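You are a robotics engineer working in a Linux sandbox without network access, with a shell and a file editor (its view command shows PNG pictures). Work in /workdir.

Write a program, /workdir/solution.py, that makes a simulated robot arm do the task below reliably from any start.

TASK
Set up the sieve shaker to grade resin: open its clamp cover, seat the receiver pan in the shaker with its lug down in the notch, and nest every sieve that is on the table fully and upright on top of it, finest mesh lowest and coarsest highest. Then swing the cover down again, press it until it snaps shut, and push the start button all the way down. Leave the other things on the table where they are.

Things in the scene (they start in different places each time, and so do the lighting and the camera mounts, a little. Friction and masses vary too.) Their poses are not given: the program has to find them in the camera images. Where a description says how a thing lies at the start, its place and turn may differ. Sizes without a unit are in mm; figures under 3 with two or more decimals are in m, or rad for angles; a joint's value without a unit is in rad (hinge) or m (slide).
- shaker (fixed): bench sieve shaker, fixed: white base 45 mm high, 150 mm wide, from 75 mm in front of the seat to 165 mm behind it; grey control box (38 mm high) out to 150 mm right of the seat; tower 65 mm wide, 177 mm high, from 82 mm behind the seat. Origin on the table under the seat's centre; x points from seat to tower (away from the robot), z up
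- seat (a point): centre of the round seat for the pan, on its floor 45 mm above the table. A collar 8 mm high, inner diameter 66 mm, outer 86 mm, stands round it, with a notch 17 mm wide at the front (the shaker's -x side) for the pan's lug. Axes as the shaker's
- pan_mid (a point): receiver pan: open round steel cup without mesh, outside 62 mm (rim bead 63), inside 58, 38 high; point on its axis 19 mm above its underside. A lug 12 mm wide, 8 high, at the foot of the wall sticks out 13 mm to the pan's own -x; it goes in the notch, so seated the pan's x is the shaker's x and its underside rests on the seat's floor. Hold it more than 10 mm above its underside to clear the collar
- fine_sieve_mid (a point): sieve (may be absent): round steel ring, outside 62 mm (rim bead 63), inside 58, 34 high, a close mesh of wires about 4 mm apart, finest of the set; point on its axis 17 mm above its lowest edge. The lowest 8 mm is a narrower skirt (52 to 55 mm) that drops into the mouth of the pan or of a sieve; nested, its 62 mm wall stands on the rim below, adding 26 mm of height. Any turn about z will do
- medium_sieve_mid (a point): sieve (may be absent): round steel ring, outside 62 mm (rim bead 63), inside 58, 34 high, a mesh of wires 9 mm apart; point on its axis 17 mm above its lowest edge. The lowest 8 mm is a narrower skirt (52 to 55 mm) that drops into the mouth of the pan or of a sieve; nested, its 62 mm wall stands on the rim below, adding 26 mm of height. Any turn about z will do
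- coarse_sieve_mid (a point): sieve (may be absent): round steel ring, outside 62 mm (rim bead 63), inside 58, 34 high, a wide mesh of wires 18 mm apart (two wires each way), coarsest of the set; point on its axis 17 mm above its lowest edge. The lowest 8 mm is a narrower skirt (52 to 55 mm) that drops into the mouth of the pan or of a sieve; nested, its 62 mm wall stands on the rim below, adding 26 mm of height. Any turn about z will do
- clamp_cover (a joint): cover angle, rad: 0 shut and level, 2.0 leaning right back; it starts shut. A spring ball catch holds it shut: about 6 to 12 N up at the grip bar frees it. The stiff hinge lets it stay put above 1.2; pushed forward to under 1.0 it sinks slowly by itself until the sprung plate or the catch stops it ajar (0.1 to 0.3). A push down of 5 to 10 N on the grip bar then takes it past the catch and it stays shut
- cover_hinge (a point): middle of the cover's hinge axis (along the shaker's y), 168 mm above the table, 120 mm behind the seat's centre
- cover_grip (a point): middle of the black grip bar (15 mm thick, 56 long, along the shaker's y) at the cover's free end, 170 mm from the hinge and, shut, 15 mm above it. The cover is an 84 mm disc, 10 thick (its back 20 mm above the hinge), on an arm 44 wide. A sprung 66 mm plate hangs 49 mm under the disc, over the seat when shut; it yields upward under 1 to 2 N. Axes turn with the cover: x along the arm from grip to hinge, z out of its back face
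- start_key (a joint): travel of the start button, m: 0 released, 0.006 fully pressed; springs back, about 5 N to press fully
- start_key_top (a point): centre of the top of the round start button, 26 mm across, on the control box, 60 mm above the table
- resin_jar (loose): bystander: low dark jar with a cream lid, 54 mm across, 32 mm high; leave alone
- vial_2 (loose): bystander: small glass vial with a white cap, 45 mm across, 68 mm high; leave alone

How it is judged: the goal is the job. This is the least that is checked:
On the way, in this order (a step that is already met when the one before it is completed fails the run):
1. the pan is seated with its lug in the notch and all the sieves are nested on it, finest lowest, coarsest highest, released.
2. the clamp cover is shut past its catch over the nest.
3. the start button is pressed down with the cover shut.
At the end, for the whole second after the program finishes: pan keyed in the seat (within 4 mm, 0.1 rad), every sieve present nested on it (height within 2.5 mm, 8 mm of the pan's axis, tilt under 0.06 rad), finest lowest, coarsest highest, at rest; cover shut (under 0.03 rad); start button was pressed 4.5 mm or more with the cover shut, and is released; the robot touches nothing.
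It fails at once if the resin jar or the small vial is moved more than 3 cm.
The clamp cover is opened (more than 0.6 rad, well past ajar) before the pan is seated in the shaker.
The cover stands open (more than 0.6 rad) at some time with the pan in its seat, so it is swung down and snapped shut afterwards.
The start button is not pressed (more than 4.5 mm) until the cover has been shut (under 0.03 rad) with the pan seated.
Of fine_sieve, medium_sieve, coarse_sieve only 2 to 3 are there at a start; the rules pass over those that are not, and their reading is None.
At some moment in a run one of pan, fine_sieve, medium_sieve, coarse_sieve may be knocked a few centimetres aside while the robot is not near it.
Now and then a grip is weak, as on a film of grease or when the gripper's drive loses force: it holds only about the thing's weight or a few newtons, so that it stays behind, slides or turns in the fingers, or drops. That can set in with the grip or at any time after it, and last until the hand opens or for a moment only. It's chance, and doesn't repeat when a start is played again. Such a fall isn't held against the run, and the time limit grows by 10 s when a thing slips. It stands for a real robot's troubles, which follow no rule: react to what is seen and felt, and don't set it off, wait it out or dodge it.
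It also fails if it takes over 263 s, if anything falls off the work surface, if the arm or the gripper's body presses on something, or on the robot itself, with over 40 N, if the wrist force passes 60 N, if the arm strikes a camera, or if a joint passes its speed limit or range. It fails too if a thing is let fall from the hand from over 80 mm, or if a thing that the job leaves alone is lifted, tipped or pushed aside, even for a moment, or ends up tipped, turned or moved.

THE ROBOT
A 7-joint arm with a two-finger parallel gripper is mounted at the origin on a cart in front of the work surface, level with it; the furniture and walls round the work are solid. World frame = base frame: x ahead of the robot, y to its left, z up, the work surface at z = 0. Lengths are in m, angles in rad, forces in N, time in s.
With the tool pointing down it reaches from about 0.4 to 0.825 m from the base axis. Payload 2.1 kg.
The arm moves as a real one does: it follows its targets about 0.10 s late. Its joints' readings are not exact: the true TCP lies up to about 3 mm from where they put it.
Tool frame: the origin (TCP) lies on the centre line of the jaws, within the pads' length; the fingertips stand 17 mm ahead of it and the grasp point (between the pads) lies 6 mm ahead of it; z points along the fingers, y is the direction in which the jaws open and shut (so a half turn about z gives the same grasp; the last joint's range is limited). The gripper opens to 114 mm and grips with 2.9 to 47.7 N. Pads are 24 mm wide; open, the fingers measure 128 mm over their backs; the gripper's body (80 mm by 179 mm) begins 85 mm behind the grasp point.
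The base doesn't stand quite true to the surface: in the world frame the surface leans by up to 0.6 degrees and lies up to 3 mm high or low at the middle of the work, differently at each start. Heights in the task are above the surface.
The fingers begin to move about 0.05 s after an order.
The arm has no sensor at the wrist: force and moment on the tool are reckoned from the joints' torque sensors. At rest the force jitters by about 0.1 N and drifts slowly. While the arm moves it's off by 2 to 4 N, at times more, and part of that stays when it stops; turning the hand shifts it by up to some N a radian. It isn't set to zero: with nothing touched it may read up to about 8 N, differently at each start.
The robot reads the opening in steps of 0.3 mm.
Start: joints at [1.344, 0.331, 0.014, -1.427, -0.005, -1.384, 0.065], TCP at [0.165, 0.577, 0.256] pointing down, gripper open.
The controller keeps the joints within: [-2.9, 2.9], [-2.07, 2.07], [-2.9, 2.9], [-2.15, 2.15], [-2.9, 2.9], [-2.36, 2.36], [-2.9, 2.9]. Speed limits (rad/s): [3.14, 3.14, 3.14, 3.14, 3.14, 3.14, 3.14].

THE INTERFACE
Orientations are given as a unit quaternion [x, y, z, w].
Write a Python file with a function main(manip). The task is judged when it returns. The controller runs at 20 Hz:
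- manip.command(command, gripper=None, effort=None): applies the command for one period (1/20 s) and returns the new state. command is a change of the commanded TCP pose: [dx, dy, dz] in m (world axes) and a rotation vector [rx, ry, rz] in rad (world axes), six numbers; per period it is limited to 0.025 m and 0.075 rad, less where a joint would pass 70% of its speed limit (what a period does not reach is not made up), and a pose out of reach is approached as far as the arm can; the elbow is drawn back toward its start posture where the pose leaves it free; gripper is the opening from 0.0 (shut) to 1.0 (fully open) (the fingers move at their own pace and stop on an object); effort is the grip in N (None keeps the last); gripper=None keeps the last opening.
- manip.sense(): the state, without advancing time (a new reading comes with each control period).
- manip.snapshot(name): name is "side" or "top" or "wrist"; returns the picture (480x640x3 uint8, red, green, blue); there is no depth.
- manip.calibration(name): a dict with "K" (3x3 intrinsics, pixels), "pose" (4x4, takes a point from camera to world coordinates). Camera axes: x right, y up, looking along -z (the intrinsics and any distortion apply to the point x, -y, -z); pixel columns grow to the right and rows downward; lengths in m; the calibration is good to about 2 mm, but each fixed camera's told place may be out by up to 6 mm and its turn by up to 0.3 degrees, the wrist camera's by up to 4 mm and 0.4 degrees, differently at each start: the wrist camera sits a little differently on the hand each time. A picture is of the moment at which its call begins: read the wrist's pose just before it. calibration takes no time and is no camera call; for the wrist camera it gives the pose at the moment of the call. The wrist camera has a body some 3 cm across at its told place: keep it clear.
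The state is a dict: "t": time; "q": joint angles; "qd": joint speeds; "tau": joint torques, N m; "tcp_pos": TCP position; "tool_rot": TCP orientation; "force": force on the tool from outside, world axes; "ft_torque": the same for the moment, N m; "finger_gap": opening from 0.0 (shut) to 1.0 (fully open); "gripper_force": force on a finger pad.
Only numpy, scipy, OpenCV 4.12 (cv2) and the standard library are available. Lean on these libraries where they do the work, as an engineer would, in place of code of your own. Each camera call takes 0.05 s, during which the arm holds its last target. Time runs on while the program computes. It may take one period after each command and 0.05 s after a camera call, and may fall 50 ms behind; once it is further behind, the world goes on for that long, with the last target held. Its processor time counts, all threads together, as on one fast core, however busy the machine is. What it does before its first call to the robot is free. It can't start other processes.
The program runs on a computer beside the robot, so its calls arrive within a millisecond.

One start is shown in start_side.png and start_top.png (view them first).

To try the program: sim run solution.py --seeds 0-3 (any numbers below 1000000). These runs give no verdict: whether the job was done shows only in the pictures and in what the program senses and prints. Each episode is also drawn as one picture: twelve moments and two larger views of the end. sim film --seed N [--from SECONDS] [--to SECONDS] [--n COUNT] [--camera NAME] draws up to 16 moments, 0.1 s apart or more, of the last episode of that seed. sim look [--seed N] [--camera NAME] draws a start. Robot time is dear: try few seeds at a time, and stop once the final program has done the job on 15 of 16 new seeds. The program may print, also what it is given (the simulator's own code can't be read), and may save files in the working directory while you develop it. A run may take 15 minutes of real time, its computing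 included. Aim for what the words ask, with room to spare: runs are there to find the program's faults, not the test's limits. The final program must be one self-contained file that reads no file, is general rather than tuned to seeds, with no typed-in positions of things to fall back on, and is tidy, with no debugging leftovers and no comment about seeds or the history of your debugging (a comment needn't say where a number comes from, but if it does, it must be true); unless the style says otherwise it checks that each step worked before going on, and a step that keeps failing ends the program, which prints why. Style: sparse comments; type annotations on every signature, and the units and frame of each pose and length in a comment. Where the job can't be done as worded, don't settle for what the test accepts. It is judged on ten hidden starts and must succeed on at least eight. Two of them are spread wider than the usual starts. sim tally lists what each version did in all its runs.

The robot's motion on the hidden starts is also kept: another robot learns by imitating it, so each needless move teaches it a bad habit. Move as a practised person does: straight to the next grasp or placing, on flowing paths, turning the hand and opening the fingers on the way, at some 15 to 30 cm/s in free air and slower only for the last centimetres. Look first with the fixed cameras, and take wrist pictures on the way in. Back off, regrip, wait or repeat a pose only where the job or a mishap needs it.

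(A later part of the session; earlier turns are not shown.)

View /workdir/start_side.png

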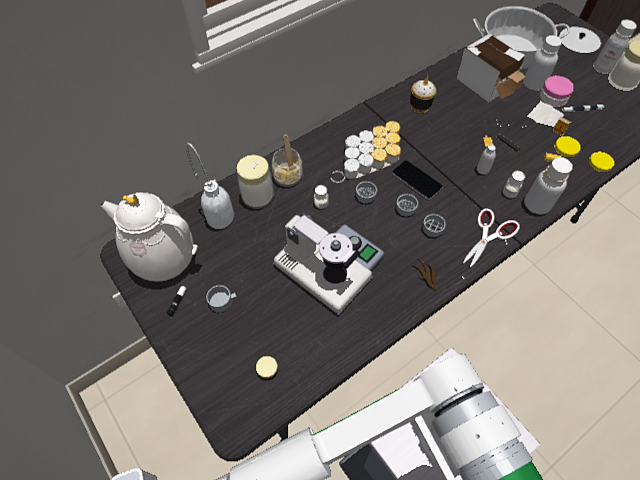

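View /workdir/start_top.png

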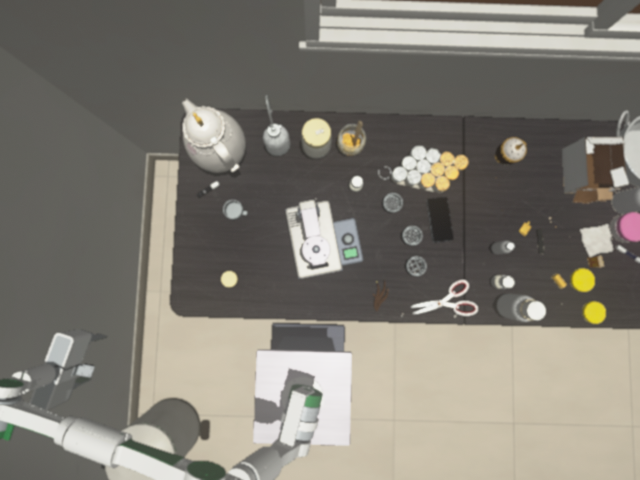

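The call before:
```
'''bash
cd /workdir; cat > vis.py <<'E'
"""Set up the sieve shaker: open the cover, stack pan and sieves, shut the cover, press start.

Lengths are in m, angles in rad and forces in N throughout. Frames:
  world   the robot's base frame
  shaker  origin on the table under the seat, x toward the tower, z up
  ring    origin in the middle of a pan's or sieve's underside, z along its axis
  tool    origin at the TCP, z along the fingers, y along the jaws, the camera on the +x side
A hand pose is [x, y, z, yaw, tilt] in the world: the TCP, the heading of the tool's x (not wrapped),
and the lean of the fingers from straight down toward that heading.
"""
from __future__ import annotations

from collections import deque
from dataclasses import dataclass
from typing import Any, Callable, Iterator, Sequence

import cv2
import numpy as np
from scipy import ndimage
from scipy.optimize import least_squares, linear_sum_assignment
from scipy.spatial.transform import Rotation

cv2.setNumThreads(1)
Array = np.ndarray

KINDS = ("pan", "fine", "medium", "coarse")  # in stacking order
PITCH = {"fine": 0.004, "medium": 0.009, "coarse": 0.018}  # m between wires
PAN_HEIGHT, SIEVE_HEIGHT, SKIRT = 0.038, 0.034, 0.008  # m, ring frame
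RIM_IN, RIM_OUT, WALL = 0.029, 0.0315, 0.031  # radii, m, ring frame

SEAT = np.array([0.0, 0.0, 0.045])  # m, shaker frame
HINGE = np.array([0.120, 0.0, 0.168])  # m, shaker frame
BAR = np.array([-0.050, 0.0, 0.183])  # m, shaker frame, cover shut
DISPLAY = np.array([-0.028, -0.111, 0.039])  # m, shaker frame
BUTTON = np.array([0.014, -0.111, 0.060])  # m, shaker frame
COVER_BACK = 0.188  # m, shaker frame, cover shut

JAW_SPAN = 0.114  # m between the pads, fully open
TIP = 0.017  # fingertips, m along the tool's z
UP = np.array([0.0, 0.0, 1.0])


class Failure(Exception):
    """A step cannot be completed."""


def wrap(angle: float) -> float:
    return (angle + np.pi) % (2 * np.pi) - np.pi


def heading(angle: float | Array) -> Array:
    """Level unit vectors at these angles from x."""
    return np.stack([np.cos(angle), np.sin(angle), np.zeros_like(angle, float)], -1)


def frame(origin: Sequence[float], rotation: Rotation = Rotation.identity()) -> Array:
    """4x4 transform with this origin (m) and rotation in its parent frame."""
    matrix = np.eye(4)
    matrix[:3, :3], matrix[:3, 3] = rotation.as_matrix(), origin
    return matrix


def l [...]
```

```text
0 [0.568 0.034 0.    0.224] [ 0.003 -0.011  0.   ]
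    [0.94 0.93 0.91 0.9  0.89 0.89 0.85 0.77 0.67 0.65 0.62 0.62] [0, 1, 1, 0, 1, 1, 0, 1, 1, 1, 0, 1]
    [0.96] [1]
   [ 0.438 -0.138  0.   ] [-0.164 -0.144] 0.92 {fine: 0.004, medium: 0.011, coarse: 0.011, rough: 0.068, lum: 0.72, n: 1150} {fine: 0.001, medium: 0.005, coarse: 0.006, rough: 0.009, lum: 0.57, n: 1649}
    [0.95] [1]
   [ 0.591 -0.213  0.   ] [-0.032 -0.252] 0.92 {fine: 0.004, medium: 0.065, coarse: 0.026, rough: 0.129, lum: 0.59, n: 984} {fine: 0.001, medium: 0.005, coarse: 0.009, rough: 0.015, lum: 0.49, n: 1614}
    [0.95] [1]
   [ 0.501 -0.327  0.   ] [-0.146 -0.339] 0.78 {fine: 0.002, medium: 0.011, coarse: 0.028, rough: 0.015, lum: 1.02, n: 961} {fine: 0.001, medium: 0.003, coarse: 0.013, rough: 0.002, lum: 0.97, n: 1572}
    [0.98] [1]
   [0.513 0.276 0.   ] [-0.002  0.24 ] 0.93 {fine: 0.006, medium: 0.106, coarse: 0.151, rough: 0.194, lum: 0.61, n: 1309} {fine: 0.002, medium: 0.004, coarse: 0.04, rough: 0.033, lum: 0.5, n: 1564}
    [0.84] [1]
   [ 0.333 -0.486  0.   ] [-0.34  -0.461] 0.44 {fine: 0.008, medium: 0.029, coarse: 0.068, rough: 0.052, lum: 1.21, n: 890} {fine: 0.002, medium: 0.008, coarse: 0.025, rough: 0.017, lum: 1.06, n: 1446}
    [0.69] [1]
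   [ 0.705 -0.219  0.   ] [ 0.078 -0.287] 0.4 {fine: 0.005, medium: 0.016, coarse: 0.041, rough: 0.024, lum: 0.86, n: 891} {fine: 0.001, medium: 0.004, coarse: 0.017, rough: 0.006, lum: 1.22, n: 1544}
    [0.63] [1]
   [ 0.747 -0.306  0.   ] [ 0.1   -0.378] 0.38 {fine: 0.004, medium: 0.008, coarse: 0.03, rough: 0.013, lum: 1.19, n: 807} {fine: 0.001, medium: 0.005, coarse: 0.018, rough: 0.004, lum: 1.12, n: 1473}
    [0.85] [1]
   [ 0.531 -0.021  0.   ] [-0.038 -0.054] 0.33 {fine: 0.001, medium: 0.001, coarse: 0.002, rough: 0.001, lum: 1.32, n: 1140} {fine: 0.001, medium: 0.002, coarse: 0.005, rough: 0.0, lum: 0.7, n: 1649}
t 0.4545738697052002 0.26843738555908203 0.32277512550354004
1 [ 0.493  0.117  0.    -0.245] [-0.009  0.004  0.   ]
    [0.96 0.95 0.94 0.93 0.92 0.88 0.83 0.76 0.68 0.65 0.64] [0, 1, 1, 1, 1, 1, 1, 1, 1, 1, 1]
    [0.97] [1]
   [0.555 0.291 0.   ] [0.012 0.179] 0.77 {fine: 0.001, medium: 0.006, coarse: 0.007, rough: 0.005, lum: 1.13, n: 1259} {fine: 0.001, medium: 0.003, coarse: 0.012, rough: 0.002, lum: 1.14, n: 1538}
    [0.93] [1]
   [ 0.465 -0.282  0.   ] [ 0.065 -0.39 ] 0.92 {fine: 0.002, medium: 0.011, coarse: 0.016, rough: 0.055, lum: 0.76, n: 1018} {fine: 0.001, medium: 0.003, coarse: 0.014, rough: 0.016, lum: 0.66, n: 1613}
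    [0.93] [1]
   [ 0.552 -0.177  0.   ] [ 0.122 -0.269] 0.92 {fine: 0.011, medium: 0.045, coarse: 0.127, rough: 0.143, lum: 0.62, n: 1039} {fine: 0.002, medium: 0.005, coarse: 0.042, rough: 0.04, lum: 0.54, n: 1639}
    [0.92] [1]
   [ 0.66  -0.225  0.   ] [ 0.237 -0.287] 0.93 {fine: 0.004, medium: 0.058, coarse: 0.015, rough: 0.121, lum: 0.66, n: 923} {fine: 0.001, medium: 0.004, coarse: 0.01, rough: 0.011, lum: 0.56, n: 1567}
    [0.67] [1]
   [ 0.378 -0.513  0.   ] [ 0.035 -0.628] 0.51 {fine: 0.008, medium: 0.03, coarse: 0.053, rough: 0.037, lum: 0.48, n: 871} {fine: 0.003, medium: 0.011, coarse: 0.036, rough: 0.017, lum: 0.71, n: 1427}
    [0.76] [1]
   [ 0.312 -0.537  0.   ] [-0.023 -0.67 ] 0.62 {fine: 0.007, medium: 0.026, coarse: 0.076, rough: 0.052, lum: 0.01, n: 873} {fine: 0.004, medium: 0.013, coarse: 0.026, rough: 0.019, lum: 0.47, n: 1401}
    [0.8] [1]
   [ 0.336 -0.492  0.   ] [-0.003 -0.624] 0.43 {fine: 0.007, medium: 0.032, coarse: 0.053, rough: 0.053, lum: 1.21, n: 888} {fine: 0.002, medium: 0.007, coarse: 0.02, rough: 0.015, lum: 1.12, n: 1444}
    [0.7] [1]
   [ 0.744 -0.144  0.   ] [ 0.311 -0.188] 0.29 {fine: 0.006, medium: 0.025, coarse: 0.065, rough: 0.027, lum: 1.3, n: 885} {fine: 0.001, medium: 0.004, coarse: 0.012, rough: 0.004, lum: 1.19, n: 1532}
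    [0.65] [1]
   [ 0.756 -0.312  0.   ] [ 0.346 -0.343] 0.4 {fine: 0.002, medium: 0.005, coarse: 0.014, rough: 0.008, lum: 0.73, n: 809} {fine: 0.001, medium: 0.004, coarse: 0.015, rough: 0.002, lum: 1.11, n: 1455}
    [0.45] [1]
   [0.651 0.096 0.   ] [0.15  0.031] 0.46 {fine: 0.004, medium: 0.024, coarse: 0.015, rough: 0.12, lum: 0.68, n: 1113} {fine: 0.0, medium: 0.001, coarse: 0.002, rough: 0.001, lum: 0.61, n: 1598}
t 0.1756114959716797 0.43761634826660156 0.37709832191467285
2 [ 0.523  0.139  0.    -0.206] [0.002 0.006 0.   ]
    [0.96 0.92 0.91 0.91 0.89 0.87 0.82 0.74 0.73 0.68 0.65 0.64 0.63 0.63 0.62 0.62] [0, 1, 1, 1, 1, 1, 1, 1, 1, 1, 1, 1, 1, 1, 1, 1]
    [0.97] [1]
   [0.57 0.33 0.  ] [0.007 0.199] 0.96 {fine: 0.006, medium: 0.017, coarse: 0.013, rough: 0.063, lum: 0.64, n: 1263} {fine: 0.001, medium: 0.003, coarse: 0.009, rough: 0.007, lum: 0.65, n: 1489}
    [0.96] [1]
   [ 0.558 -0.264  0.   ] [ 0.115 -0.382] 0.81 {fine: 0.003, medium: 0.007, coarse: 0.019, rough: 0.004, lum: 1.1, n: 992} {fine: 0.001, medium: 0.004, coarse: 0.014, rough: 0.002, lum: 1.0, n: 1605}
    [0.95] [1]
   [ 0.642 -0.321  0.   ] [ 0.208 -0.42 ] 0.95 {fine: 0.005, medium: 0.053, coarse: 0.018, rough: 0.101, lum: 0.68, n: 893} {fine: 0.001, medium: 0.004, coarse: 0.009, rough: 0.016, lum: 0.54, n: 1531}
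    [0.94] [1]
   [ 0.459 -0.363  0.   ] [ 0.039 -0.497] 0.91 {fine: 0.007, medium: 0.061, coarse: 0.108, rough: 0.131, lum: 0.67, n: 973} {fine: 0.002, medium: 0.006, coarse: 0.042, rough: 0.039, lum: 0.54, n: 1569}
    [0.62] [0]
  no side [ 0.381 -0.513  0.   ]
    [0.74] [0]
  no side [ 0.312 -0.534  0.   ]
    [0.78 0.74] [1, 0]
   [ 0.339 -0.492  0.   ] [-0.046 -0.647] 0.41 {fine: 0.007, medium: 0.027, coarse: 0.059, rough: 0.051, lum: 1.21, n: 909} {fine: 0.002, medium: 0.007, coarse: 0.027, rough: 0.014, lum: 1.09, n: 1464}
    [0.77] [1]
   [0.465 0.111 0.   ] [-0.051 -0.039] 0.31 {fine: 0.001, medium: 0.001, coarse: 0.004, rough: 0.001, lum: 1.26, n: 1301} {fine: 0.001, medium: 0.002, coarse: 0.011, rough: 0.001, lum: 0.89, n: 1649}
    [0.67] [1]
   [ 0.657 -0.21   0.   ] [ 0.203 -0.313] 0.45 {fine: 0.003, medium: 0.021, coarse: 0.024, rough: 0.037, lum: 1.15, n: 950} {fine: 0.001, medium: 0.004, coarse: 0.013, rough: 0.004, lum: 1.17, n: 1575}
    [0.58] [1]
   [0.648 0.06  0.   ] [ 0.137 -0.051] 0.26 {fine: 0.002, medium: 0.008, coarse: 0.032, rough: 0.008, lum: 0.61, n: 1110} {fine: 0.0, medium: 0.001, coarse: 0.002, rough: 0.001, lum: 0.66, n: 1594}
    [0.56] [1]
   [0.678 0.126 0.   ] [0.154 0.031] 0.47 {fine: 0.004, medium: 0.021, coarse: 0.022, rough: 0.079, lum: 0.64, n: 1107} {fine: 0.0, medium: 0.001, coarse: 0.006, rough: 0.001, lum: 0.86, n: 1552}
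    [] []
  no side [0.765 0.498 0.   ]
    [0.92] [1]
   [0.468 0.021 0.   ] [-0.03 -0.12] 0.36 {fine: 0.005, medium: 0.028, coarse: 0.053, rough: 0.021, lum: 0.76, n: 1250} {fine: 0.002, medium: 0.004, coarse: 0.027, rough: 0.01, lum: 0.52, n: 1649}
    [0.63] [1]
   [ 0.756 -0.312  0.   ] [ 0.321 -0.386] 0.41 {fine: 0.003, medium: 0.013, coarse: 0.032, rough: 0.017, lum: 1.25, n: 810} {fine: 0.001, medium: 0.003, coarse: 0.014, rough: 0.002, lum: 1.09, n: 1462}
    [0.78] [1]
   [0.555 0.003 0.   ] [ 0.059 -0.127] 0.4 {fine: 0.004, medium: 0.021, coarse: 0.048, rough: 0.008, lum: 0.91, n: 1164} {fine: 0.001, medium: 0.003, coarse: 0.009, rough: 0.002, lum: 0.86, n: 1649}
t 0.2653617858886719 0.21073293685913086 0.5697996616363525
3 [0.466 0.108 0.    0.042] [0.001 0.002 0.   ]
    [0.95 0.94 0.92 0.91 0.87 0.85 0.75 0.66 0.66 0.65 0.63 0.61] [0, 1, 1, 1, 1, 1, 1, 1, 1, 1, 1, 1]
    [0.95] [1]
   [ 0.471 -0.21   0.   ] [-0.009 -0.315] 0.92 {fine: 0.004, medium: 0.019, coarse: 0.028, rough: 0.086, lum: 0.63, n: 1053} {fine: 0.001, medium: 0.003, coarse: 0.007, rough: 0.011, lum: 0.66, n: 1649}
    [0.97] [1]
   [0.528 0.252 0.   ] [0.069 0.141] 0.9 {fine: 0.008, medium: 0.096, coarse: 0.142, rough: 0.156, lum: 0.6, n: 1251} {fine: 0.002, medium: 0.005, coarse: 0.044, rough: 0.04, lum: 0.56, n: 1559}
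    [0.93] [1]
   [ 0.486 -0.351  0.   ] [ 0.002 -0.459] 0.78 {fine: 0.001, medium: 0.002, coarse: 0.002, rough: 0.004, lum: 1.02, n: 921} {fine: 0.0, medium: 0.001, coarse: 0.001, rough: 0.001, lum: 1.04, n: 1567}
    [0.65] [1]
   [ 0.375 -0.516  0.   ] [-0.124 -0.615] 0.45 {fine: 0.006, medium: 0.029, coarse: 0.091, rough: 0.065, lum: 0.42, n: 855} {fine: 0.003, medium: 0.009, coarse: 0.033, rough: 0.024, lum: 0.8, n: 1444}
    [0.79] [1]
   [ 0.309 -0.543  0.   ] [-0.184 -0.636] 0.47 {fine: 0.007, medium: 0.03, coarse: 0.105, rough: 0.058, lum: -0.01, n: 854} {fine: 0.004, medium: 0.013, coarse: 0.026, rough: 0.019, lum: 0.49, n: 1415}
    [0.83] [1]
   [ 0.336 -0.501  0.   ] [-0.151 -0.598] 0.39 {fine: 0.008, medium: 0.028, coarse: 0.057, rough: 0.046, lum: 1.23, n: 874} {fine: 0.002, medium: 0.007, coarse: 0.03, rough: 0.016, lum: 1.07, n: 1452}
    [0.74] [1]
   [ 0.753 -0.318  0.   ] [ 0.267 -0.429] 0.47 {fine: 0.003, medium: 0.009, coarse: 0.024, rough: 0.013, lum: 0.55, n: 786} {fine: 0.001, medium: 0.004, coarse: 0.011, rough: 0.004, lum: 1.1, n: 1459}
    [0.68] [1]
   [ 0.669 -0.156  0.   ] [ 0.193 -0.276] 0.42 {fine: 0.004, medium: 0.023, coarse: 0.046, rough: 0.049, lum: 0.96, n: 929} {fine: 0.002, medium: 0.003, coarse: 0.013, rough: 0.004, lum: 1.19, n: 1581}
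    [0.72] [1]
   [0.612 0.06  0.   ] [ 0.143 -0.049] 0.32 {fine: 0.0, medium: 0.001, coarse: 0.003, rough: 0.003, lum: 0.7, n: 1108} {fine: 0.001, medium: 0.002, coarse: 0.004, rough: 0.0, lum: 1.18, n: 1620}
    [0.84] [1]
   [0.423 0.054 0.   ] [-0.038 -0.054] 0.42 {fine: 0.002, medium: 0.004, coarse: 0.003, rough: 0.002, lum: 0.96, n: 1257} {fine: 0.0, medium: 0.001, coarse: 0.002, rough: 0.0, lum: 0.4, n: 1649}
    [] []
  no side [0.762 0.489 0.   ]
t 0.21197509765625 0.1465318202972412 0.43565869331359863
4 [ 0.591  0.063 -0.    -0.11 ] [0.001 0.001 0.   ]
    [0.96 0.94 0.94 0.93 0.91 0.82 0.81 0.72 0.64 0.64 0.64] [1, 1, 1, 1, 1, 1, 1, 1, 1, 1, 1]
    [0.98] [1]
   [ 0.42  -0.147  0.   ] [-0.146 -0.226] 0.92 {fine: 0.007, medium: 0.082, coarse: 0.135, rough: 0.152, lum: 0.62, n: 1170} {fine: 0.003, medium: 0.005, coarse: 0.049, rough: 0.041, lum: 0.55, n: 1649}
    [0.75] [1]
   [0.375 0.291 0.   ] [-0.238  0.2  ] 0.4 {fine: 0.0, medium: 0.0, coarse: 0.001, rough: 0.001, lum: 1.18, n: 1450} {fine: 0.0, medium: 0.001, coarse: 0.001, rough: 0.0, lum: 1.09, n: 1550}
    [0.96] [1]
   [ 0.468 -0.375  0.   ] [-0.073 -0.448] 0.98 {fine: 0.003, medium: 0.019, coarse: 0.013, rough: 0.073, lum: 0.61, n: 949} {fine: 0.001, medium: 0.003, coarse: 0.008, rough: 0.009, lum: 0.63, n: 1555}
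    [0.98] [1]
   [0.462 0.3   0.   ] [-0.154  0.218] 0.86 {fine: 0.011, medium: 0.142, coarse: 0.02, rough: 0.217, lum: 0.64, n: 1372} {fine: 0.001, medium: 0.003, coarse: 0.011, rough: 0.012, lum: 0.66, n: 1539}
    [0.97] [1]
   [ 0.654 -0.3    0.   ] [ 0.101 -0.35 ] 0.78 {fine: 0.003, medium: 0.01, coarse: 0.016, rough: 0.008, lum: 1.11, n: 902} {fine: 0.002, medium: 0.005, coarse: 0.016, rough: 0.001, lum: 1.08, n: 1529}
    [0.69] [0]
  no side [ 0.306 -0.534  0.   ]
    [0.68] [0]
  no side [ 0.372 -0.507  0.   ]
    [0.79] [1]
   [ 0.333 -0.489  0.   ] [-0.189 -0.576] 0.42 {fine: 0.005, medium: 0.025, coarse: 0.053, rough: 0.052, lum: 1.06, n: 906} {fine: 0.001, medium: 0.006, coarse: 0.017, rough: 0.014, lum: 0.98, n: 1463}
    [0.69] [1]
   [ 0.75  -0.312  0.   ] [ 0.196 -0.347] 0.45 {fine: 0.003, medium: 0.015, coarse: 0.043, rough: 0.026, lum: 0.4, n: 834} {fine: 0.002, medium: 0.006, coarse: 0.014, rough: 0.002, lum: 1.04, n: 1461}
    [0.75] [1]
   [0.54  0.024 0.   ] [-0.039 -0.05 ] 0.28 {fine: 0.0, medium: 0.0, coarse: 0.0, rough: 0.001, lum: 1.04, n: 1174} {fine: 0.0, medium: 0.0, coarse: 0.001, rough: 0.0, lum: 0.41, n: 1649}
    [0.59] [1]
   [0.759 0.057 0.   ] [0.158 0.027] 0.47 {fine: 0.011, medium: 0.025, coarse: 0.022, rough: 0.116, lum: 0.81, n: 1034} {fine: 0.0, medium: 0.001, coarse: 0.003, rough: 0.0, lum: 0.65, n: 1508}
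t 0.16884732246398926 0.17552924156188965 0.3164098262786865
5 [ 0.481  0.036  0.    -0.214] [ 0.005 -0.003  0.   ]
    [0.95 0.93 0.92 0.89 0.84 0.81 0.71 0.66 0.64 0.64] [1, 1, 1, 1, 1, 1, 1, 1, 1, 1]
    [0.97] [1]
   [0.54  0.258 0.   ] [0.012 0.225] 0.73 {fine: 0.001, medium: 0.002, coarse: 0.002, rough: 0.004, lum: 1.08, n: 1268} {fine: 0.002, medium: 0.005, coarse: 0.013, rough: 0.001, lum: 1.08, n: 1569}
    [0.78] [0]
  no side [0.342 0.264 0.   ]
    [0.91] [1]
   [ 0.687 -0.174  0.   ] [ 0.248 -0.161] 0.89 {fine: 0.004, medium: 0.028, coarse: 0.018, rough: 0.092, lum: 0.5, n: 931} {fine: 0.001, medium: 0.004, coarse: 0.008, rough: 0.012, lum: 0.55, n: 1575}
    [0.93] [1]
   [ 0.504 -0.312  0.   ] [ 0.099 -0.335] 0.89 {fine: 0.009, medium: 0.039, coarse: 0.115, rough: 0.112, lum: 0.52, n: 960} {fine: 0.002, medium: 0.004, coarse: 0.042, rough: 0.034, lum: 0.49, n: 1583}
    [0.74] [1]
   [ 0.369 -0.513  0.   ] [-0.006 -0.552] 0.42 {fine: 0.006, medium: 0.023, coarse: 0.054, rough: 0.057, lum: 1.06, n: 888} {fine: 0.003, medium: 0.011, coarse: 0.037, rough: 0.02, lum: 0.56, n: 1426}
    [0.7] [1]
   [ 0.3   -0.534  0.   ] [-0.052 -0.59 ] 0.55 {fine: 0.006, medium: 0.021, coarse: 0.061, rough: 0.045, lum: -0.0, n: 867} {fine: 0.003, medium: 0.012, coarse: 0.027, rough: 0.017, lum: 0.39, n: 1400}
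    [0.75] [1]
   [ 0.327 -0.489  0.   ] [-0.03  -0.544] 0.38 {fine: 0.006, medium: 0.031, coarse: 0.046, rough: 0.047, lum: 1.07, n: 889} {fine: 0.002, medium: 0.006, coarse: 0.018, rough: 0.011, lum: 1.0, n: 1441}
    [0.73] [1]
   [ 0.747 -0.309  0.   ] [ 0.33  -0.273] 0.47 {fine: 0.003, medium: 0.01, coarse: 0.028, rough: 0.012, lum: 0.48, n: 823} {fine: 0.001, medium: 0.003, coarse: 0.01, rough: 0.002, lum: 1.05, n: 1468}
    [] []
  no side [0.756 0.492 0.   ]
    [0.68] [1]
   [ 0.78  -0.102  0.   ] [ 0.327 -0.065] 0.46 {fine: 0.005, medium: 0.014, coarse: 0.053, rough: 0.04, lum: 0.66, n: 899} {fine: 0.002, medium: 0.006, coarse: 0.014, rough: 0.005, lum: 1.08, n: 1521}
t 0.10358500480651855 0.16496872901916504 0.3468334674835205
6 [ 0.591  0.089  0.    -0.057] [0.005 0.003 0.   ]
    [0.91 0.91 0.9  0.89 0.89 0.83 0.73 0.68 0.66 0.64 0.64 0.62 0.62] [1, 1, 1, 1, 1, 1, 1, 1, 1, 1, 1, 1, 1]
    [0.94] [1]
   [ 0.618 -0.231  0.   ] [ 0.044 -0.315] 0.95 {fine: 0.004, medium: 0.058, coarse: 0.02, rough: 0.115, lum: 0.65, n: 970} {fine: 0.001, medium: 0.004, coarse: 0.006, rough: 0.01, lum: 0.52, n: 1600}
    [0.85] [1]
   [0.39 0.24 0.  ] [-0.206  0.14 ] 0.35 {fine: 0.0, medium: 0.001, coarse: 0.001, rough: 0.001, lum: 1.22, n: 1414} {fine: 0.001, medium: 0.001, coarse: 0.003, rough: 0.001, lum: 1.02, n: 1585}
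    [0.95] [1]
   [ 0.453 -0.372  0.   ] [-0.111 -0.466] 0.9 {fine: 0.008, medium: 0.063, coarse: 0.152, rough: 0.181, lum: 0.62, n: 960} {fine: 0.002, medium: 0.004, coarse: 0.049, rough: 0.037, lum: 0.5, n: 1569}
    [0.97] [1]
   [ 0.558 -0.36   0.   ] [-0.008 -0.446] 0.79 {fine: 0.003, medium: 0.011, coarse: 0.016, rough: 0.008, lum: 1.18, n: 916} {fine: 0.002, medium: 0.004, coarse: 0.014, rough: 0.001, lum: 1.05, n: 1553}
    [0.98] [1]
   [0.543 0.381 0.   ] [-0.062  0.29 ] 0.92 {fine: 0.009, medium: 0.007, coarse: 0.011, rough: 0.074, lum: 0.81, n: 1276} {fine: 0.001, medium: 0.002, coarse: 0.012, rough: 0.015, lum: 0.61, n: 1457}
< truncated lines 161-237 >
...um: 0.003, coarse: 0.009, rough: 0.001, lum: 1.09, n: 1580}
    [0.64] [1]
   [ 0.381 -0.51   0.   ] [-0.246 -0.598] 0.47 {fine: 0.008, medium: 0.025, coarse: 0.037, rough: 0.037, lum: 0.36, n: 895} {fine: 0.003, medium: 0.009, coarse: 0.035, rough: 0.02, lum: 0.71, n: 1440}
    [0.71] [1]
   [ 0.315 -0.534  0.   ] [-0.316 -0.614] 0.53 {fine: 0.008, medium: 0.023, coarse: 0.067, rough: 0.047, lum: -0.01, n: 893} {fine: 0.004, medium: 0.014, coarse: 0.031, rough: 0.019, lum: 0.4, n: 1414}
    [0.76] [1]
   [ 0.342 -0.492  0.   ] [-0.279 -0.58 ] 0.38 {fine: 0.006, medium: 0.034, coarse: 0.061, rough: 0.05, lum: 1.1, n: 912} {fine: 0.002, medium: 0.006, coarse: 0.024, rough: 0.014, lum: 1.01, n: 1453}
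    [0.7] [1]
   [0.687 0.09  0.   ] [ 0.148 -0.047] 0.25 {fine: 0.001, medium: 0.003, coarse: 0.011, rough: 0.001, lum: 0.8, n: 1080} {fine: 0.0, medium: 0.001, coarse: 0.003, rough: 0.0, lum: 0.41, n: 1564}
    [] []
  no side [0.759 0.495 0.   ]
    [0.71] [1]
   [ 0.759 -0.312  0.   ] [ 0.15 -0.45] 0.34 {fine: 0.003, medium: 0.014, coarse: 0.028, rough: 0.023, lum: 0.52, n: 835} {fine: 0.002, medium: 0.004, coarse: 0.019, rough: 0.002, lum: 1.11, n: 1452}
    [0.84] [1]
   [0.51  0.072 0.   ] [-0.035 -0.052] 0.31 {fine: 0.002, medium: 0.003, coarse: 0.013, rough: 0.002, lum: 0.81, n: 1235} {fine: 0.001, medium: 0.002, coarse: 0.004, rough: 0.0, lum: 0.54, n: 1649}
    [0.41] [1]
   [0.714 0.162 0.   ] [0.167 0.027] 0.46 {fine: 0.005, medium: 0.013, coarse: 0.03, rough: 0.027, lum: 1.02, n: 1112} {fine: 0.001, medium: 0.002, coarse: 0.003, rough: 0.001, lum: 0.88, n: 1522}
    [0.65] [1]
   [ 0.672 -0.219  0.   ] [ 0.085 -0.354] 0.43 {fine: 0.005, medium: 0.024, coarse: 0.063, rough: 0.039, lum: 0.77, n: 934} {fine: 0.002, medium: 0.005, coarse: 0.015, rough: 0.007, lum: 1.11, n: 1552}
t 0.08792686462402344 0.16303634643554688 0.3218533992767334
10 [ 0.481  0.05   0.    -0.127] [-0.001  0.005 -0.   ]
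    [0.94 0.92 0.91 0.89 0.83 0.8  0.71 0.64] [1, 1, 0, 1, 1, 1, 1, 1]
    [0.9] [1]
   [ 0.438 -0.168  0.   ] [-0.016 -0.218] 0.91 {fine: 0.004, medium: 0.012, coarse: 0.012, rough: 0.082, lum: 0.58, n: 1118} {fine: 0.001, medium: 0.002, coarse: 0.007, rough: 0.01, lum: 0.58, n: 1649}
    [0.91] [1]
   [ 0.528 -0.342  0.   ] [ 0.095 -0.376] 0.79 {fine: 0.002, medium: 0.009, coarse: 0.013, rough: 0.01, lum: 0.94, n: 921} {fine: 0.001, medium: 0.004, coarse: 0.014, rough: 0.002, lum: 1.06, n: 1567}
    [0.61] [0]
  no side [ 0.375 -0.51   0.   ]
    [0.7] [0]
  no side [ 0.309 -0.531  0.   ]
    [0.93] [1]
   [0.585 0.405 0.   ] [0.056 0.364] 0.95 {fine: 0.005, medium: 0.083, coarse: 0.115, rough: 0.14, lum: 0.49, n: 1247} {fine: 0.002, medium: 0.003, coarse: 0.026, rough: 0.025, lum: 0.42, n: 1436}
    [0.78] [1]
   [ 0.336 -0.489  0.   ] [-0.072 -0.548] 0.42 {fine: 0.006, medium: 0.026, coarse: 0.055, rough: 0.037, lum: 1.11, n: 882} {fine: 0.002, medium: 0.007, coarse: 0.02, rough: 0.016, lum: 1.03, n: 1461}
    [0.61] [1]
   [ 0.753 -0.309  0.   ] [ 0.313 -0.318] 0.48 {fine: 0.003, medium: 0.009, coarse: 0.033, rough: 0.013, lum: 1.05, n: 793} {fine: 0.001, medium: 0.005, coarse: 0.014, rough: 0.002, lum: 1.12, n: 1474}
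t 0.10010910034179688 0.1414198875427246 0.16582512855529785
11 [ 0.477  0.155  0.    -0.162] [-0.001 -0.001  0.   ]
    [0.96 0.95 0.95 0.95 0.94 0.86 0.8  0.76 0.73 0.64 0.63 0.63 0.61] [1, 1, 0, 1, 1, 1, 1, 1, 1, 1, 1, 1, 1]
    [0.97] [1]
   [ 0.441 -0.243  0.   ] [ 0.028 -0.397] 0.92 {fine: 0.006, medium: 0.108, coarse: 0.028, rough: 0.178, lum: 0.69, n: 1067} {fine: 0.001, medium: 0.005, coarse: 0.009, rough: 0.014, lum: 0.64, n: 1639}
    [0.98] [1]
   [ 0.648 -0.288  0.   ] [ 0.24  -0.411] 0.8 {fine: 0.002, medium: 0.007, coarse: 0.01, rough: 0.005, lum: 1.22, n: 890} {fine: 0.001, medium: 0.001, coarse: 0.002, rough: 0.0, lum: 1.16, n: 1531}
    [0.97] [1]
   [ 0.423 -0.435  0.   ] [ 0.044 -0.592] 0.92 {fine: 0.009, medium: 0.039, coarse: 0.144, rough: 0.171, lum: 0.62, n: 904} {fine: 0.002, medium: 0.005, coarse: 0.049, rough: 0.038, lum: 0.6, n: 1499}
    [0.98] [1]
   [0.645 0.273 0.   ] [0.145 0.143] 0.92 {fine: 0.007, medium: 0.019, coarse: 0.022, rough: 0.078, lum: 0.76, n: 1169} {fine: 0.001, medium: 0.003, coarse: 0.009, rough: 0.018, lum: 0.75, n: 1500}
    [0.68] [1]
   [ 0.375 -0.51   0.   ] [ 0.    -0.671] 0.43 {fine: 0.008, medium: 0.033, coarse: 0.086, rough: 0.056, lum: 0.44, n: 872} {fine: 0.004, medium: 0.012, coarse: 0.035, rough: 0.018, lum: 0.61, n: 1442}
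    [0.73] [1]
   [ 0.306 -0.531  0.   ] [-0.056 -0.702] 0.59 {fine: 0.008, medium: 0.031, coarse: 0.105, rough: 0.066, lum: 0.0, n: 870} {fine: 0.003, medium: 0.012, coarse: 0.033, rough: 0.02, lum: 0.41, n: 1418}
    [0.56] [1]
   [0.609 0.087 0.   ] [ 0.137 -0.049] 0.21 {fine: 0.001, medium: 0.005, coarse: 0.007, rough: 0.001, lum: 0.8, n: 1149} {fine: 0.0, medium: 0.0, coarse: 0.001, rough: 0.0, lum: 1.1, n: 1606}
    [0.8] [1]
   [ 0.333 -0.489  0.   ] [-0.031 -0.658] 0.43 {fine: 0.007, medium: 0.034, coarse: 0.055, rough: 0.047, lum: 1.22, n: 891} {fine: 0.002, medium: 0.006, coarse: 0.023, rough: 0.013, lum: 1.05, n: 1455}
    [0.69] [1]
   [ 0.753 -0.309  0.   ] [ 0.35  -0.408] 0.42 {fine: 0.006, medium: 0.023, coarse: 0.051, rough: 0.023, lum: 1.24, n: 801} {fine: 0.002, medium: 0.005, coarse: 0.014, rough: 0.003, lum: 1.11, n: 1451}
    [0.75] [1]
   [0.627 0.153 0.   ] [0.147 0.032] 0.5 {fine: 0.005, medium: 0.017, coarse: 0.036, rough: 0.108, lum: 0.56, n: 1162} {fine: 0.0, medium: 0.0, coarse: 0.004, rough: 0.0, lum: 0.75, n: 1572}
    [] []
  no side [0.759 0.498 0.   ]
    [0.82] [1]
   [0.423 0.123 0.   ] [-0.047 -0.043] 0.36 {fine: 0.0, medium: 0.0, coarse: 0.0, rough: 0.001, lum: 1.23, n: 1331} {fine: 0.0, medium: 0.0, coarse: 0.001, rough: 0.0, lum: 0.51, n: 1649}
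t 0.10078096389770508 0.11800432205200195 0.4118361473083496
12 [ 0.505  0.025  0.    -0.234] [ 0.016  0.002 -0.   ]
    [0.96 0.95 0.94 0.91 0.87 0.83 0.76 0.71 0.66 0.66] [0, 1, 1, 1, 1, 1, 1, 1, 1, 1]
    [0.94] [1]
   [ 0.54  -0.267  0.   ] [ 0.11  -0.273] 0.92 {fine: 0.004, medium: 0.059, coarse: 0.025, rough: 0.114, lum: 0.55, n: 941} {fine: 0.002, medium: 0.004, coarse: 0.01, rough: 0.014, lum: 0.52, n: 1587}
    [0.93] [1]
   [ 0.6   -0.192  0.   ] [ 0.151 -0.186] 0.88 {fine: 0.005, medium: 0.047, coarse: 0.104, rough: 0.131, lum: 0.43, n: 956} {fine: 0.002, medium: 0.006, coarse: 0.049, rough: 0.046, lum: 0.49, n: 1595}
    [0.96] [1]
   [0.408 0.279 0.   ] [-0.146  0.224] 0.86 {fine: 0.001, medium: 0.005, coarse: 0.013, rough: 0.006, lum: 0.64, n: 1372} {fine: 0.001, medium: 0.003, coarse: 0.007, rough: 0.003, lum: 0.74, n: 1570}
    [0.75] [1]
   [ 0.369 -0.516  0.   ] [-0.017 -0.546] 0.41 {fine: 0.007, medium: 0.027, coarse: 0.064, rough: 0.058, lum: 1.27, n: 868} {fine: 0.004, medium: 0.013, coarse: 0.04, rough: 0.025, lum: 0.68, n: 1417}
    [0.81] [1]
   [ 0.303 -0.537  0.   ] [-0.061 -0.587] 0.53 {fine: 0.009, medium: 0.024, coarse: 0.063, rough: 0.054, lum: -0.02, n: 846} {fine: 0.004, medium: 0.015, coarse: 0.031, rough: 0.02, lum: 0.53, n: 1399}
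    [0.8] [1]
   [ 0.327 -0.495  0.   ] [-0.04  -0.541] 0.39 {fine: 0.007, medium: 0.027, coarse: 0.063, rough: 0.06, lum: 1.27, n: 868} {fine: 0.003, medium: 0.007, coarse: 0.029, rough: 0.014, lum: 1.14, n: 1443}
    [0.67] [1]
   [ 0.687 -0.213  0.   ] [ 0.244 -0.186] 0.46 {fine: 0.003, medium: 0.008, coarse: 0.037, rough: 0.031, lum: 0.93, n: 865} {fine: 0.001, medium: 0.003, coarse: 0.017, rough: 0.005, lum: 1.2, n: 1531}
    [0.62] [1]
   [ 0.747 -0.309  0.   ] [ 0.323 -0.265] 0.42 {fine: 0.003, medium: 0.011, coarse: 0.018, rough: 0.012, lum: 1.13, n: 763} {fine: 0.002, medium: 0.005, coarse: 0.014, rough: 0.003, lum: 1.13, n: 1442}
    [] []
  no side [0.744 0.489 0.   ]
t 0.10331535339355469 0.13826918601989746 0.2506890296936035
13 [ 0.48   0.043  0.    -0.119] [-0.009 -0.003  0.   ]
    [0.94 0.93 0.93 0.93 0.86 0.81 0.72 0.64 0.63 0.62] [1, 1, 0, 1, 1, 1, 1, 1, 1, 1]
    [0.97] [1]
   [ 0.513 -0.261  0.   ] [ 0.063 -0.297] 0.78 {fine: 0.002, medium: 0.005, coarse: 0.011, rough: 0.004, lum: 1.17, n: 1036} {fine: 0.001, medium: 0.003, coarse: 0.009, rough: 0.001, lum: 1.11, n: 1632}
    [0.95] [1]
   [ 0.582 -0.18   0.   ] [ 0.122 -0.21 ] 0.97 {fine: 0.008, medium: 0.072, coarse: 0.022, rough: 0.153, lum: 0.67, n: 1047} {fine: 0.001, medium: 0.005, coarse: 0.009, rough: 0.016, lum: 0.53, n: 1637}
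    [0.99] [1]
   [0.507 0.261 0.   ] [-0.004  0.214] 0.95 {fine: 0.01, medium: 0.014, coarse: 0.016, rough: 0.069, lum: 0.73, n: 1335} {fine: 0.001, medium: 0.002, coarse: 0.007, rough: 0.009, lum: 0.59, n: 1562}
    [0.68] [1]
   [ 0.378 -0.51   0.   ] [-0.046 -0.561] 0.43 {fine: 0.007, medium: 0.031, coarse: 0.078, rough: 0.065, lum: 0.43, n: 889} {fine: 0.003, medium: 0.009, coarse: 0.034, rough: 0.019, lum: 0.73, n: 1448}
    [0.71] [1]
   [ 0.312 -0.534  0.   ] [-0.102 -0.591] 0.44 {fine: 0.01, medium: 0.032, coarse: 0.091, rough: 0.072, lum: -0.0, n: 890} {fine: 0.003, medium: 0.012, coarse: 0.023, rough: 0.014, lum: 0.37, n: 1423}
    [0.81] [1]
   [ 0.339 -0.492  0.   ] [-0.075 -0.548] 0.4 {fine: 0.007, medium: 0.031, coarse: 0.059, rough: 0.058, lum: 1.2, n: 913} {fine: 0.002, medium: 0.007, coarse: 0.025, rough: 0.014, lum: 1.01, n: 1460}
    [0.69] [1]
   [ 0.756 -0.312  0.   ] [ 0.306 -0.313] 0.38 {fine: 0.003, medium: 0.013, coarse: 0.025, rough: 0.008, lum: 0.58, n: 841} {fine: 0.001, medium: 0.004, coarse: 0.013, rough: 0.004, lum: 1.05, n: 1476}
    [] []
  no side [0.765 0.492 0.   ]
    [0.67] [1]
   [ 0.726 -0.159  0.   ] [ 0.268 -0.173] 0.44 {fine: 0.005, medium: 0.02, coarse: 0.066, rough: 0.038, lum: 0.86, n: 936} {fine: 0.001, medium: 0.003, coarse: 0.016, rough: 0.005, lum: 1.14, n: 1556}
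t 0.12308478355407715 0.1756584644317627 0.3986246585845947
14 [0.584 0.102 0.    0.186] [ 0.004 -0.006  0.   ]
    [0.94 0.94 0.92 0.92 0.88 0.85 0.74 0.68 0.66 0.64 0.62 0.61] [1, 0, 1, 1, 1, 1, 1, 1, 1, 1, 1, 1]
    [0.96] [1]
   [ 0.498 -0.192  0.   ] [-0.137 -0.274] 0.76 {fine: 0.002, medium: 0.009, coarse: 0.016, rough: 0.005, lum: 1.06, n: 1042} {fine: 0.001, medium: 0.003, coarse: 0.013, rough: 0.002, lum: 1.08, n: 1640}
    [0.92] [1]
   [ 0.498 -0.345  0.   ] [-0.166 -0.424] 0.93 {fine: 0.003, medium: 0.023, coarse: 0.017, rough: 0.072, lum: 0.68, n: 918} {fine: 0.001, medium: 0.003, coarse: 0.019, rough: 0.017, lum: 0.64, n: 1550}
    [0.98] [1]
   [0.42  0.294 0.   ] [-0.125  0.213] 0.92 {fine: 0.01, medium: 0.136, coarse: 0.017, rough: 0.232, lum: 0.68, n: 1394} {fine: 0.001, medium: 0.006, coarse: 0.007, rough: 0.01, lum: 0.55, n: 1555}
    [0.78] [1]
   [ 0.375 -0.51   0.   ] [-0.328 -0.553] 0.44 {fine: 0.01, medium: 0.027, coarse: 0.073, rough: 0.08, lum: 1.17, n: 853} {fine: 0.004, medium: 0.012, coarse: 0.044, rough: 0.025, lum: 0.72, n: 1431}
    [0.71] [0]
  no side [ 0.309 -0.531  0.   ]
    [0.81] [1]
   [ 0.336 -0.489  0.   ] [-0.345 -0.539] 0.44 {fine: 0.009, medium: 0.027, coarse: 0.071, rough: 0.075, lum: 1.19, n: 854} {fine: 0.002, medium: 0.008, coarse: 0.025, rough: 0.012, lum: 1.05, n: 1447}
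    [0.64] [1]
   [0.753 0.15  0.   ] [0.165 0.023] 0.43 {fine: 0.004, medium: 0.024, coarse: 0.031, rough: 0.073, lum: 0.82, n: 1049} {fine: 0.001, medium: 0.002, coarse: 0.005, rough: 0.002, lum: 0.76, n: 1477}
    [0.67] [1]
   [ 0.753 -0.306  0.   ] [ 0.093 -0.435] 0.43 {fine: 0.004, medium: 0.021, coarse: 0.047, rough: 0.02, lum: 1.26, n: 774} {fine: 0.001, medium: 0.005, coarse: 0.014, rough: 0.002, lum: 1.12, n: 1437}
    [] []
  no side [0.747 0.498 0.   ]
    [0.81] [1]
   [0.546 0.054 0.   ] [-0.034 -0.051] 0.32 {fine: 0.0, medium: 0.001, coarse: 0.002, rough: 0.002, lum: 0.92, n: 1145} {fine: 0.0, medium: 0.0, coarse: 0.001, rough: 0.0, lum: 0.68, n: 1645}
    [0.68] [1]
   [ 0.654 -0.159  0.   ] [ 0.026 -0.275] 0.43 {fine: 0.004, medium: 0.016, coarse: 0.033, rough: 0.033, lum: 1.06, n: 942} {fine: 0.002, medium: 0.005, coarse: 0.013, rough: 0.005, lum: 1.18, n: 1570}
t 0.07828617095947266 0.12111926078796387 0.3555619716644287
15 [ 0.569  0.089 -0.    -0.147] [-0.005 -0.     0.   ]
    [0.92 0.92 0.91 0.9  0.89 0.8  0.77 0.69 0.67 0.66 0.64 0.63 0.61] [1, 1, 1, 1, 1, 1, 1, 1, 1, 1, 1, 1, 1]
    [0.97] [1]
   [ 0.453 -0.363  0.   ] [-0.053 -0.461] 0.95 {fine: 0.006, medium: 0.078, coarse: 0.015, rough: 0.137, lum: 0.65, n: 995} {fine: 0.001, medium: 0.005, coarse: 0.006, rough: 0.016, lum: 0.51, n: 1570}
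    [0.98] [1]
   [ 0.477 -0.162  0.   ] [-0.057 -0.261] 0.76 {fine: 0.002, medium: 0.01, coarse: 0.011, rough: 0.006, lum: 1.22, n: 1136} {fine: 0.001, medium: 0.003, coarse: 0.005, rough: 0.0, lum: 1.02, n: 1649}
    [0.75] [1]
   [0.396 0.288 0.   ] [-0.2    0.168] 0.4 {fine: 0.0, medium: 0.001, coarse: 0.001, rough: 0.001, lum: 1.2, n: 1441} {fine: 0.0, medium: 0.001, coarse: 0.001, rough: 0.001, lum: 0.96, n: 1539}
    [0.99] [1]
   [0.546 0.291 0.   ] [-0.056  0.192] 0.94 {fine: 0.013, medium: 0.019, coarse: 0.012, rough: 0.106, lum: 0.79, n: 1299} {fine: 0.001, medium: 0.002, coarse: 0.012, rough: 0.01, lum: 0.62, n: 1508}
    [0.97] [1]
   [ 0.564 -0.348  0.   ] [ 0.053 -0.431] 0.89 {fine: 0.008, medium: 0.063, coarse: 0.175, rough: 0.187, lum: 0.64, n: 940} {fine: 0.003, medium: 0.004, coarse: 0.037, rough: 0.033, lum: 0.51, n: 1549}
    [0.66] [1]
   [ 0.375 -0.51   0.   ] [-0.108 -0.612] 0.5 {fine: 0.008, medium: 0.026, coarse: 0.044, rough: 0.045, lum: 0.3, n: 909} {fine: 0.003, medium: 0.008, coarse: 0.029, rough: 0.016, lum: 0.54, n: 1454}
    [0.73] [1]
   [ 0.309 -0.531  0.   ] [-0.173 -0.646] 0.49 {fine: 0.009, medium: 0.028, coarse: 0.113, rough: 0.076, lum: 0.01, n: 908} {fine: 0.003, medium: 0.011, coarse: 0.02, rough: 0.015, lum: 0.33, n: 1433}
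    [0.78] [1]
   [ 0.333 -0.489  0.   ] [-0.146 -0.603] 0.41 {fine: 0.006, medium: 0.031, coarse: 0.063, rough: 0.054, lum: 1.1, n: 930} {fine: 0.002, medium: 0.007, coarse: 0.022, rough: 0.011, lum: 0.88, n: 1470}
    [0.63] [1]
   [0.705 0.018 0.   ] [ 0.146 -0.042] 0.26 {fine: 0.001, medium: 0.003, coarse: 0.005, rough: 0.002, lum: 0.64, n: 1052} {fine: 0.0, medium: 0.001, coarse: 0.001, rough: 0.001, lum: 0.76, n: 1549}
    [] []
  no side [0.75  0.495 0.   ]
    [0.69] [1]
   [ 0.75  -0.309  0.   ] [ 0.234 -0.368] 0.42 {fine: 0.004, medium: 0.015, coarse: 0.043, rough: 0.01, lum: 1.18, n: 835} {fine: 0.001, medium: 0.005, coarse: 0.014, rough: 0.003, lum: 0.97, n: 1460}
    [0.66] [1]
   [0.738 0.084 0.   ] [0.155 0.03 ] 0.46 {fine: 0.004, medium: 0.024, coarse: 0.028, rough: 0.1, lum: 0.64, n: 1078} {fine: 0.0, medium: 0.001, coarse: 0.001, rough: 0.001, lum: 0.67, n: 1510}
    [0.74] [1]
   [0.519 0.054 0.   ] [-0.049 -0.043] 0.27 {fine: 0.001, medium: 0.001, coarse: 0.004, rough: 0.001, lum: 1.26, n: 1241} {fine: 0.0, medium: 0.0, coarse: 0.001, rough: 0.001, lum: 0.41, n: 1649}
t 0.10125231742858887 0.1299877166748047 0.44716691970825195
```

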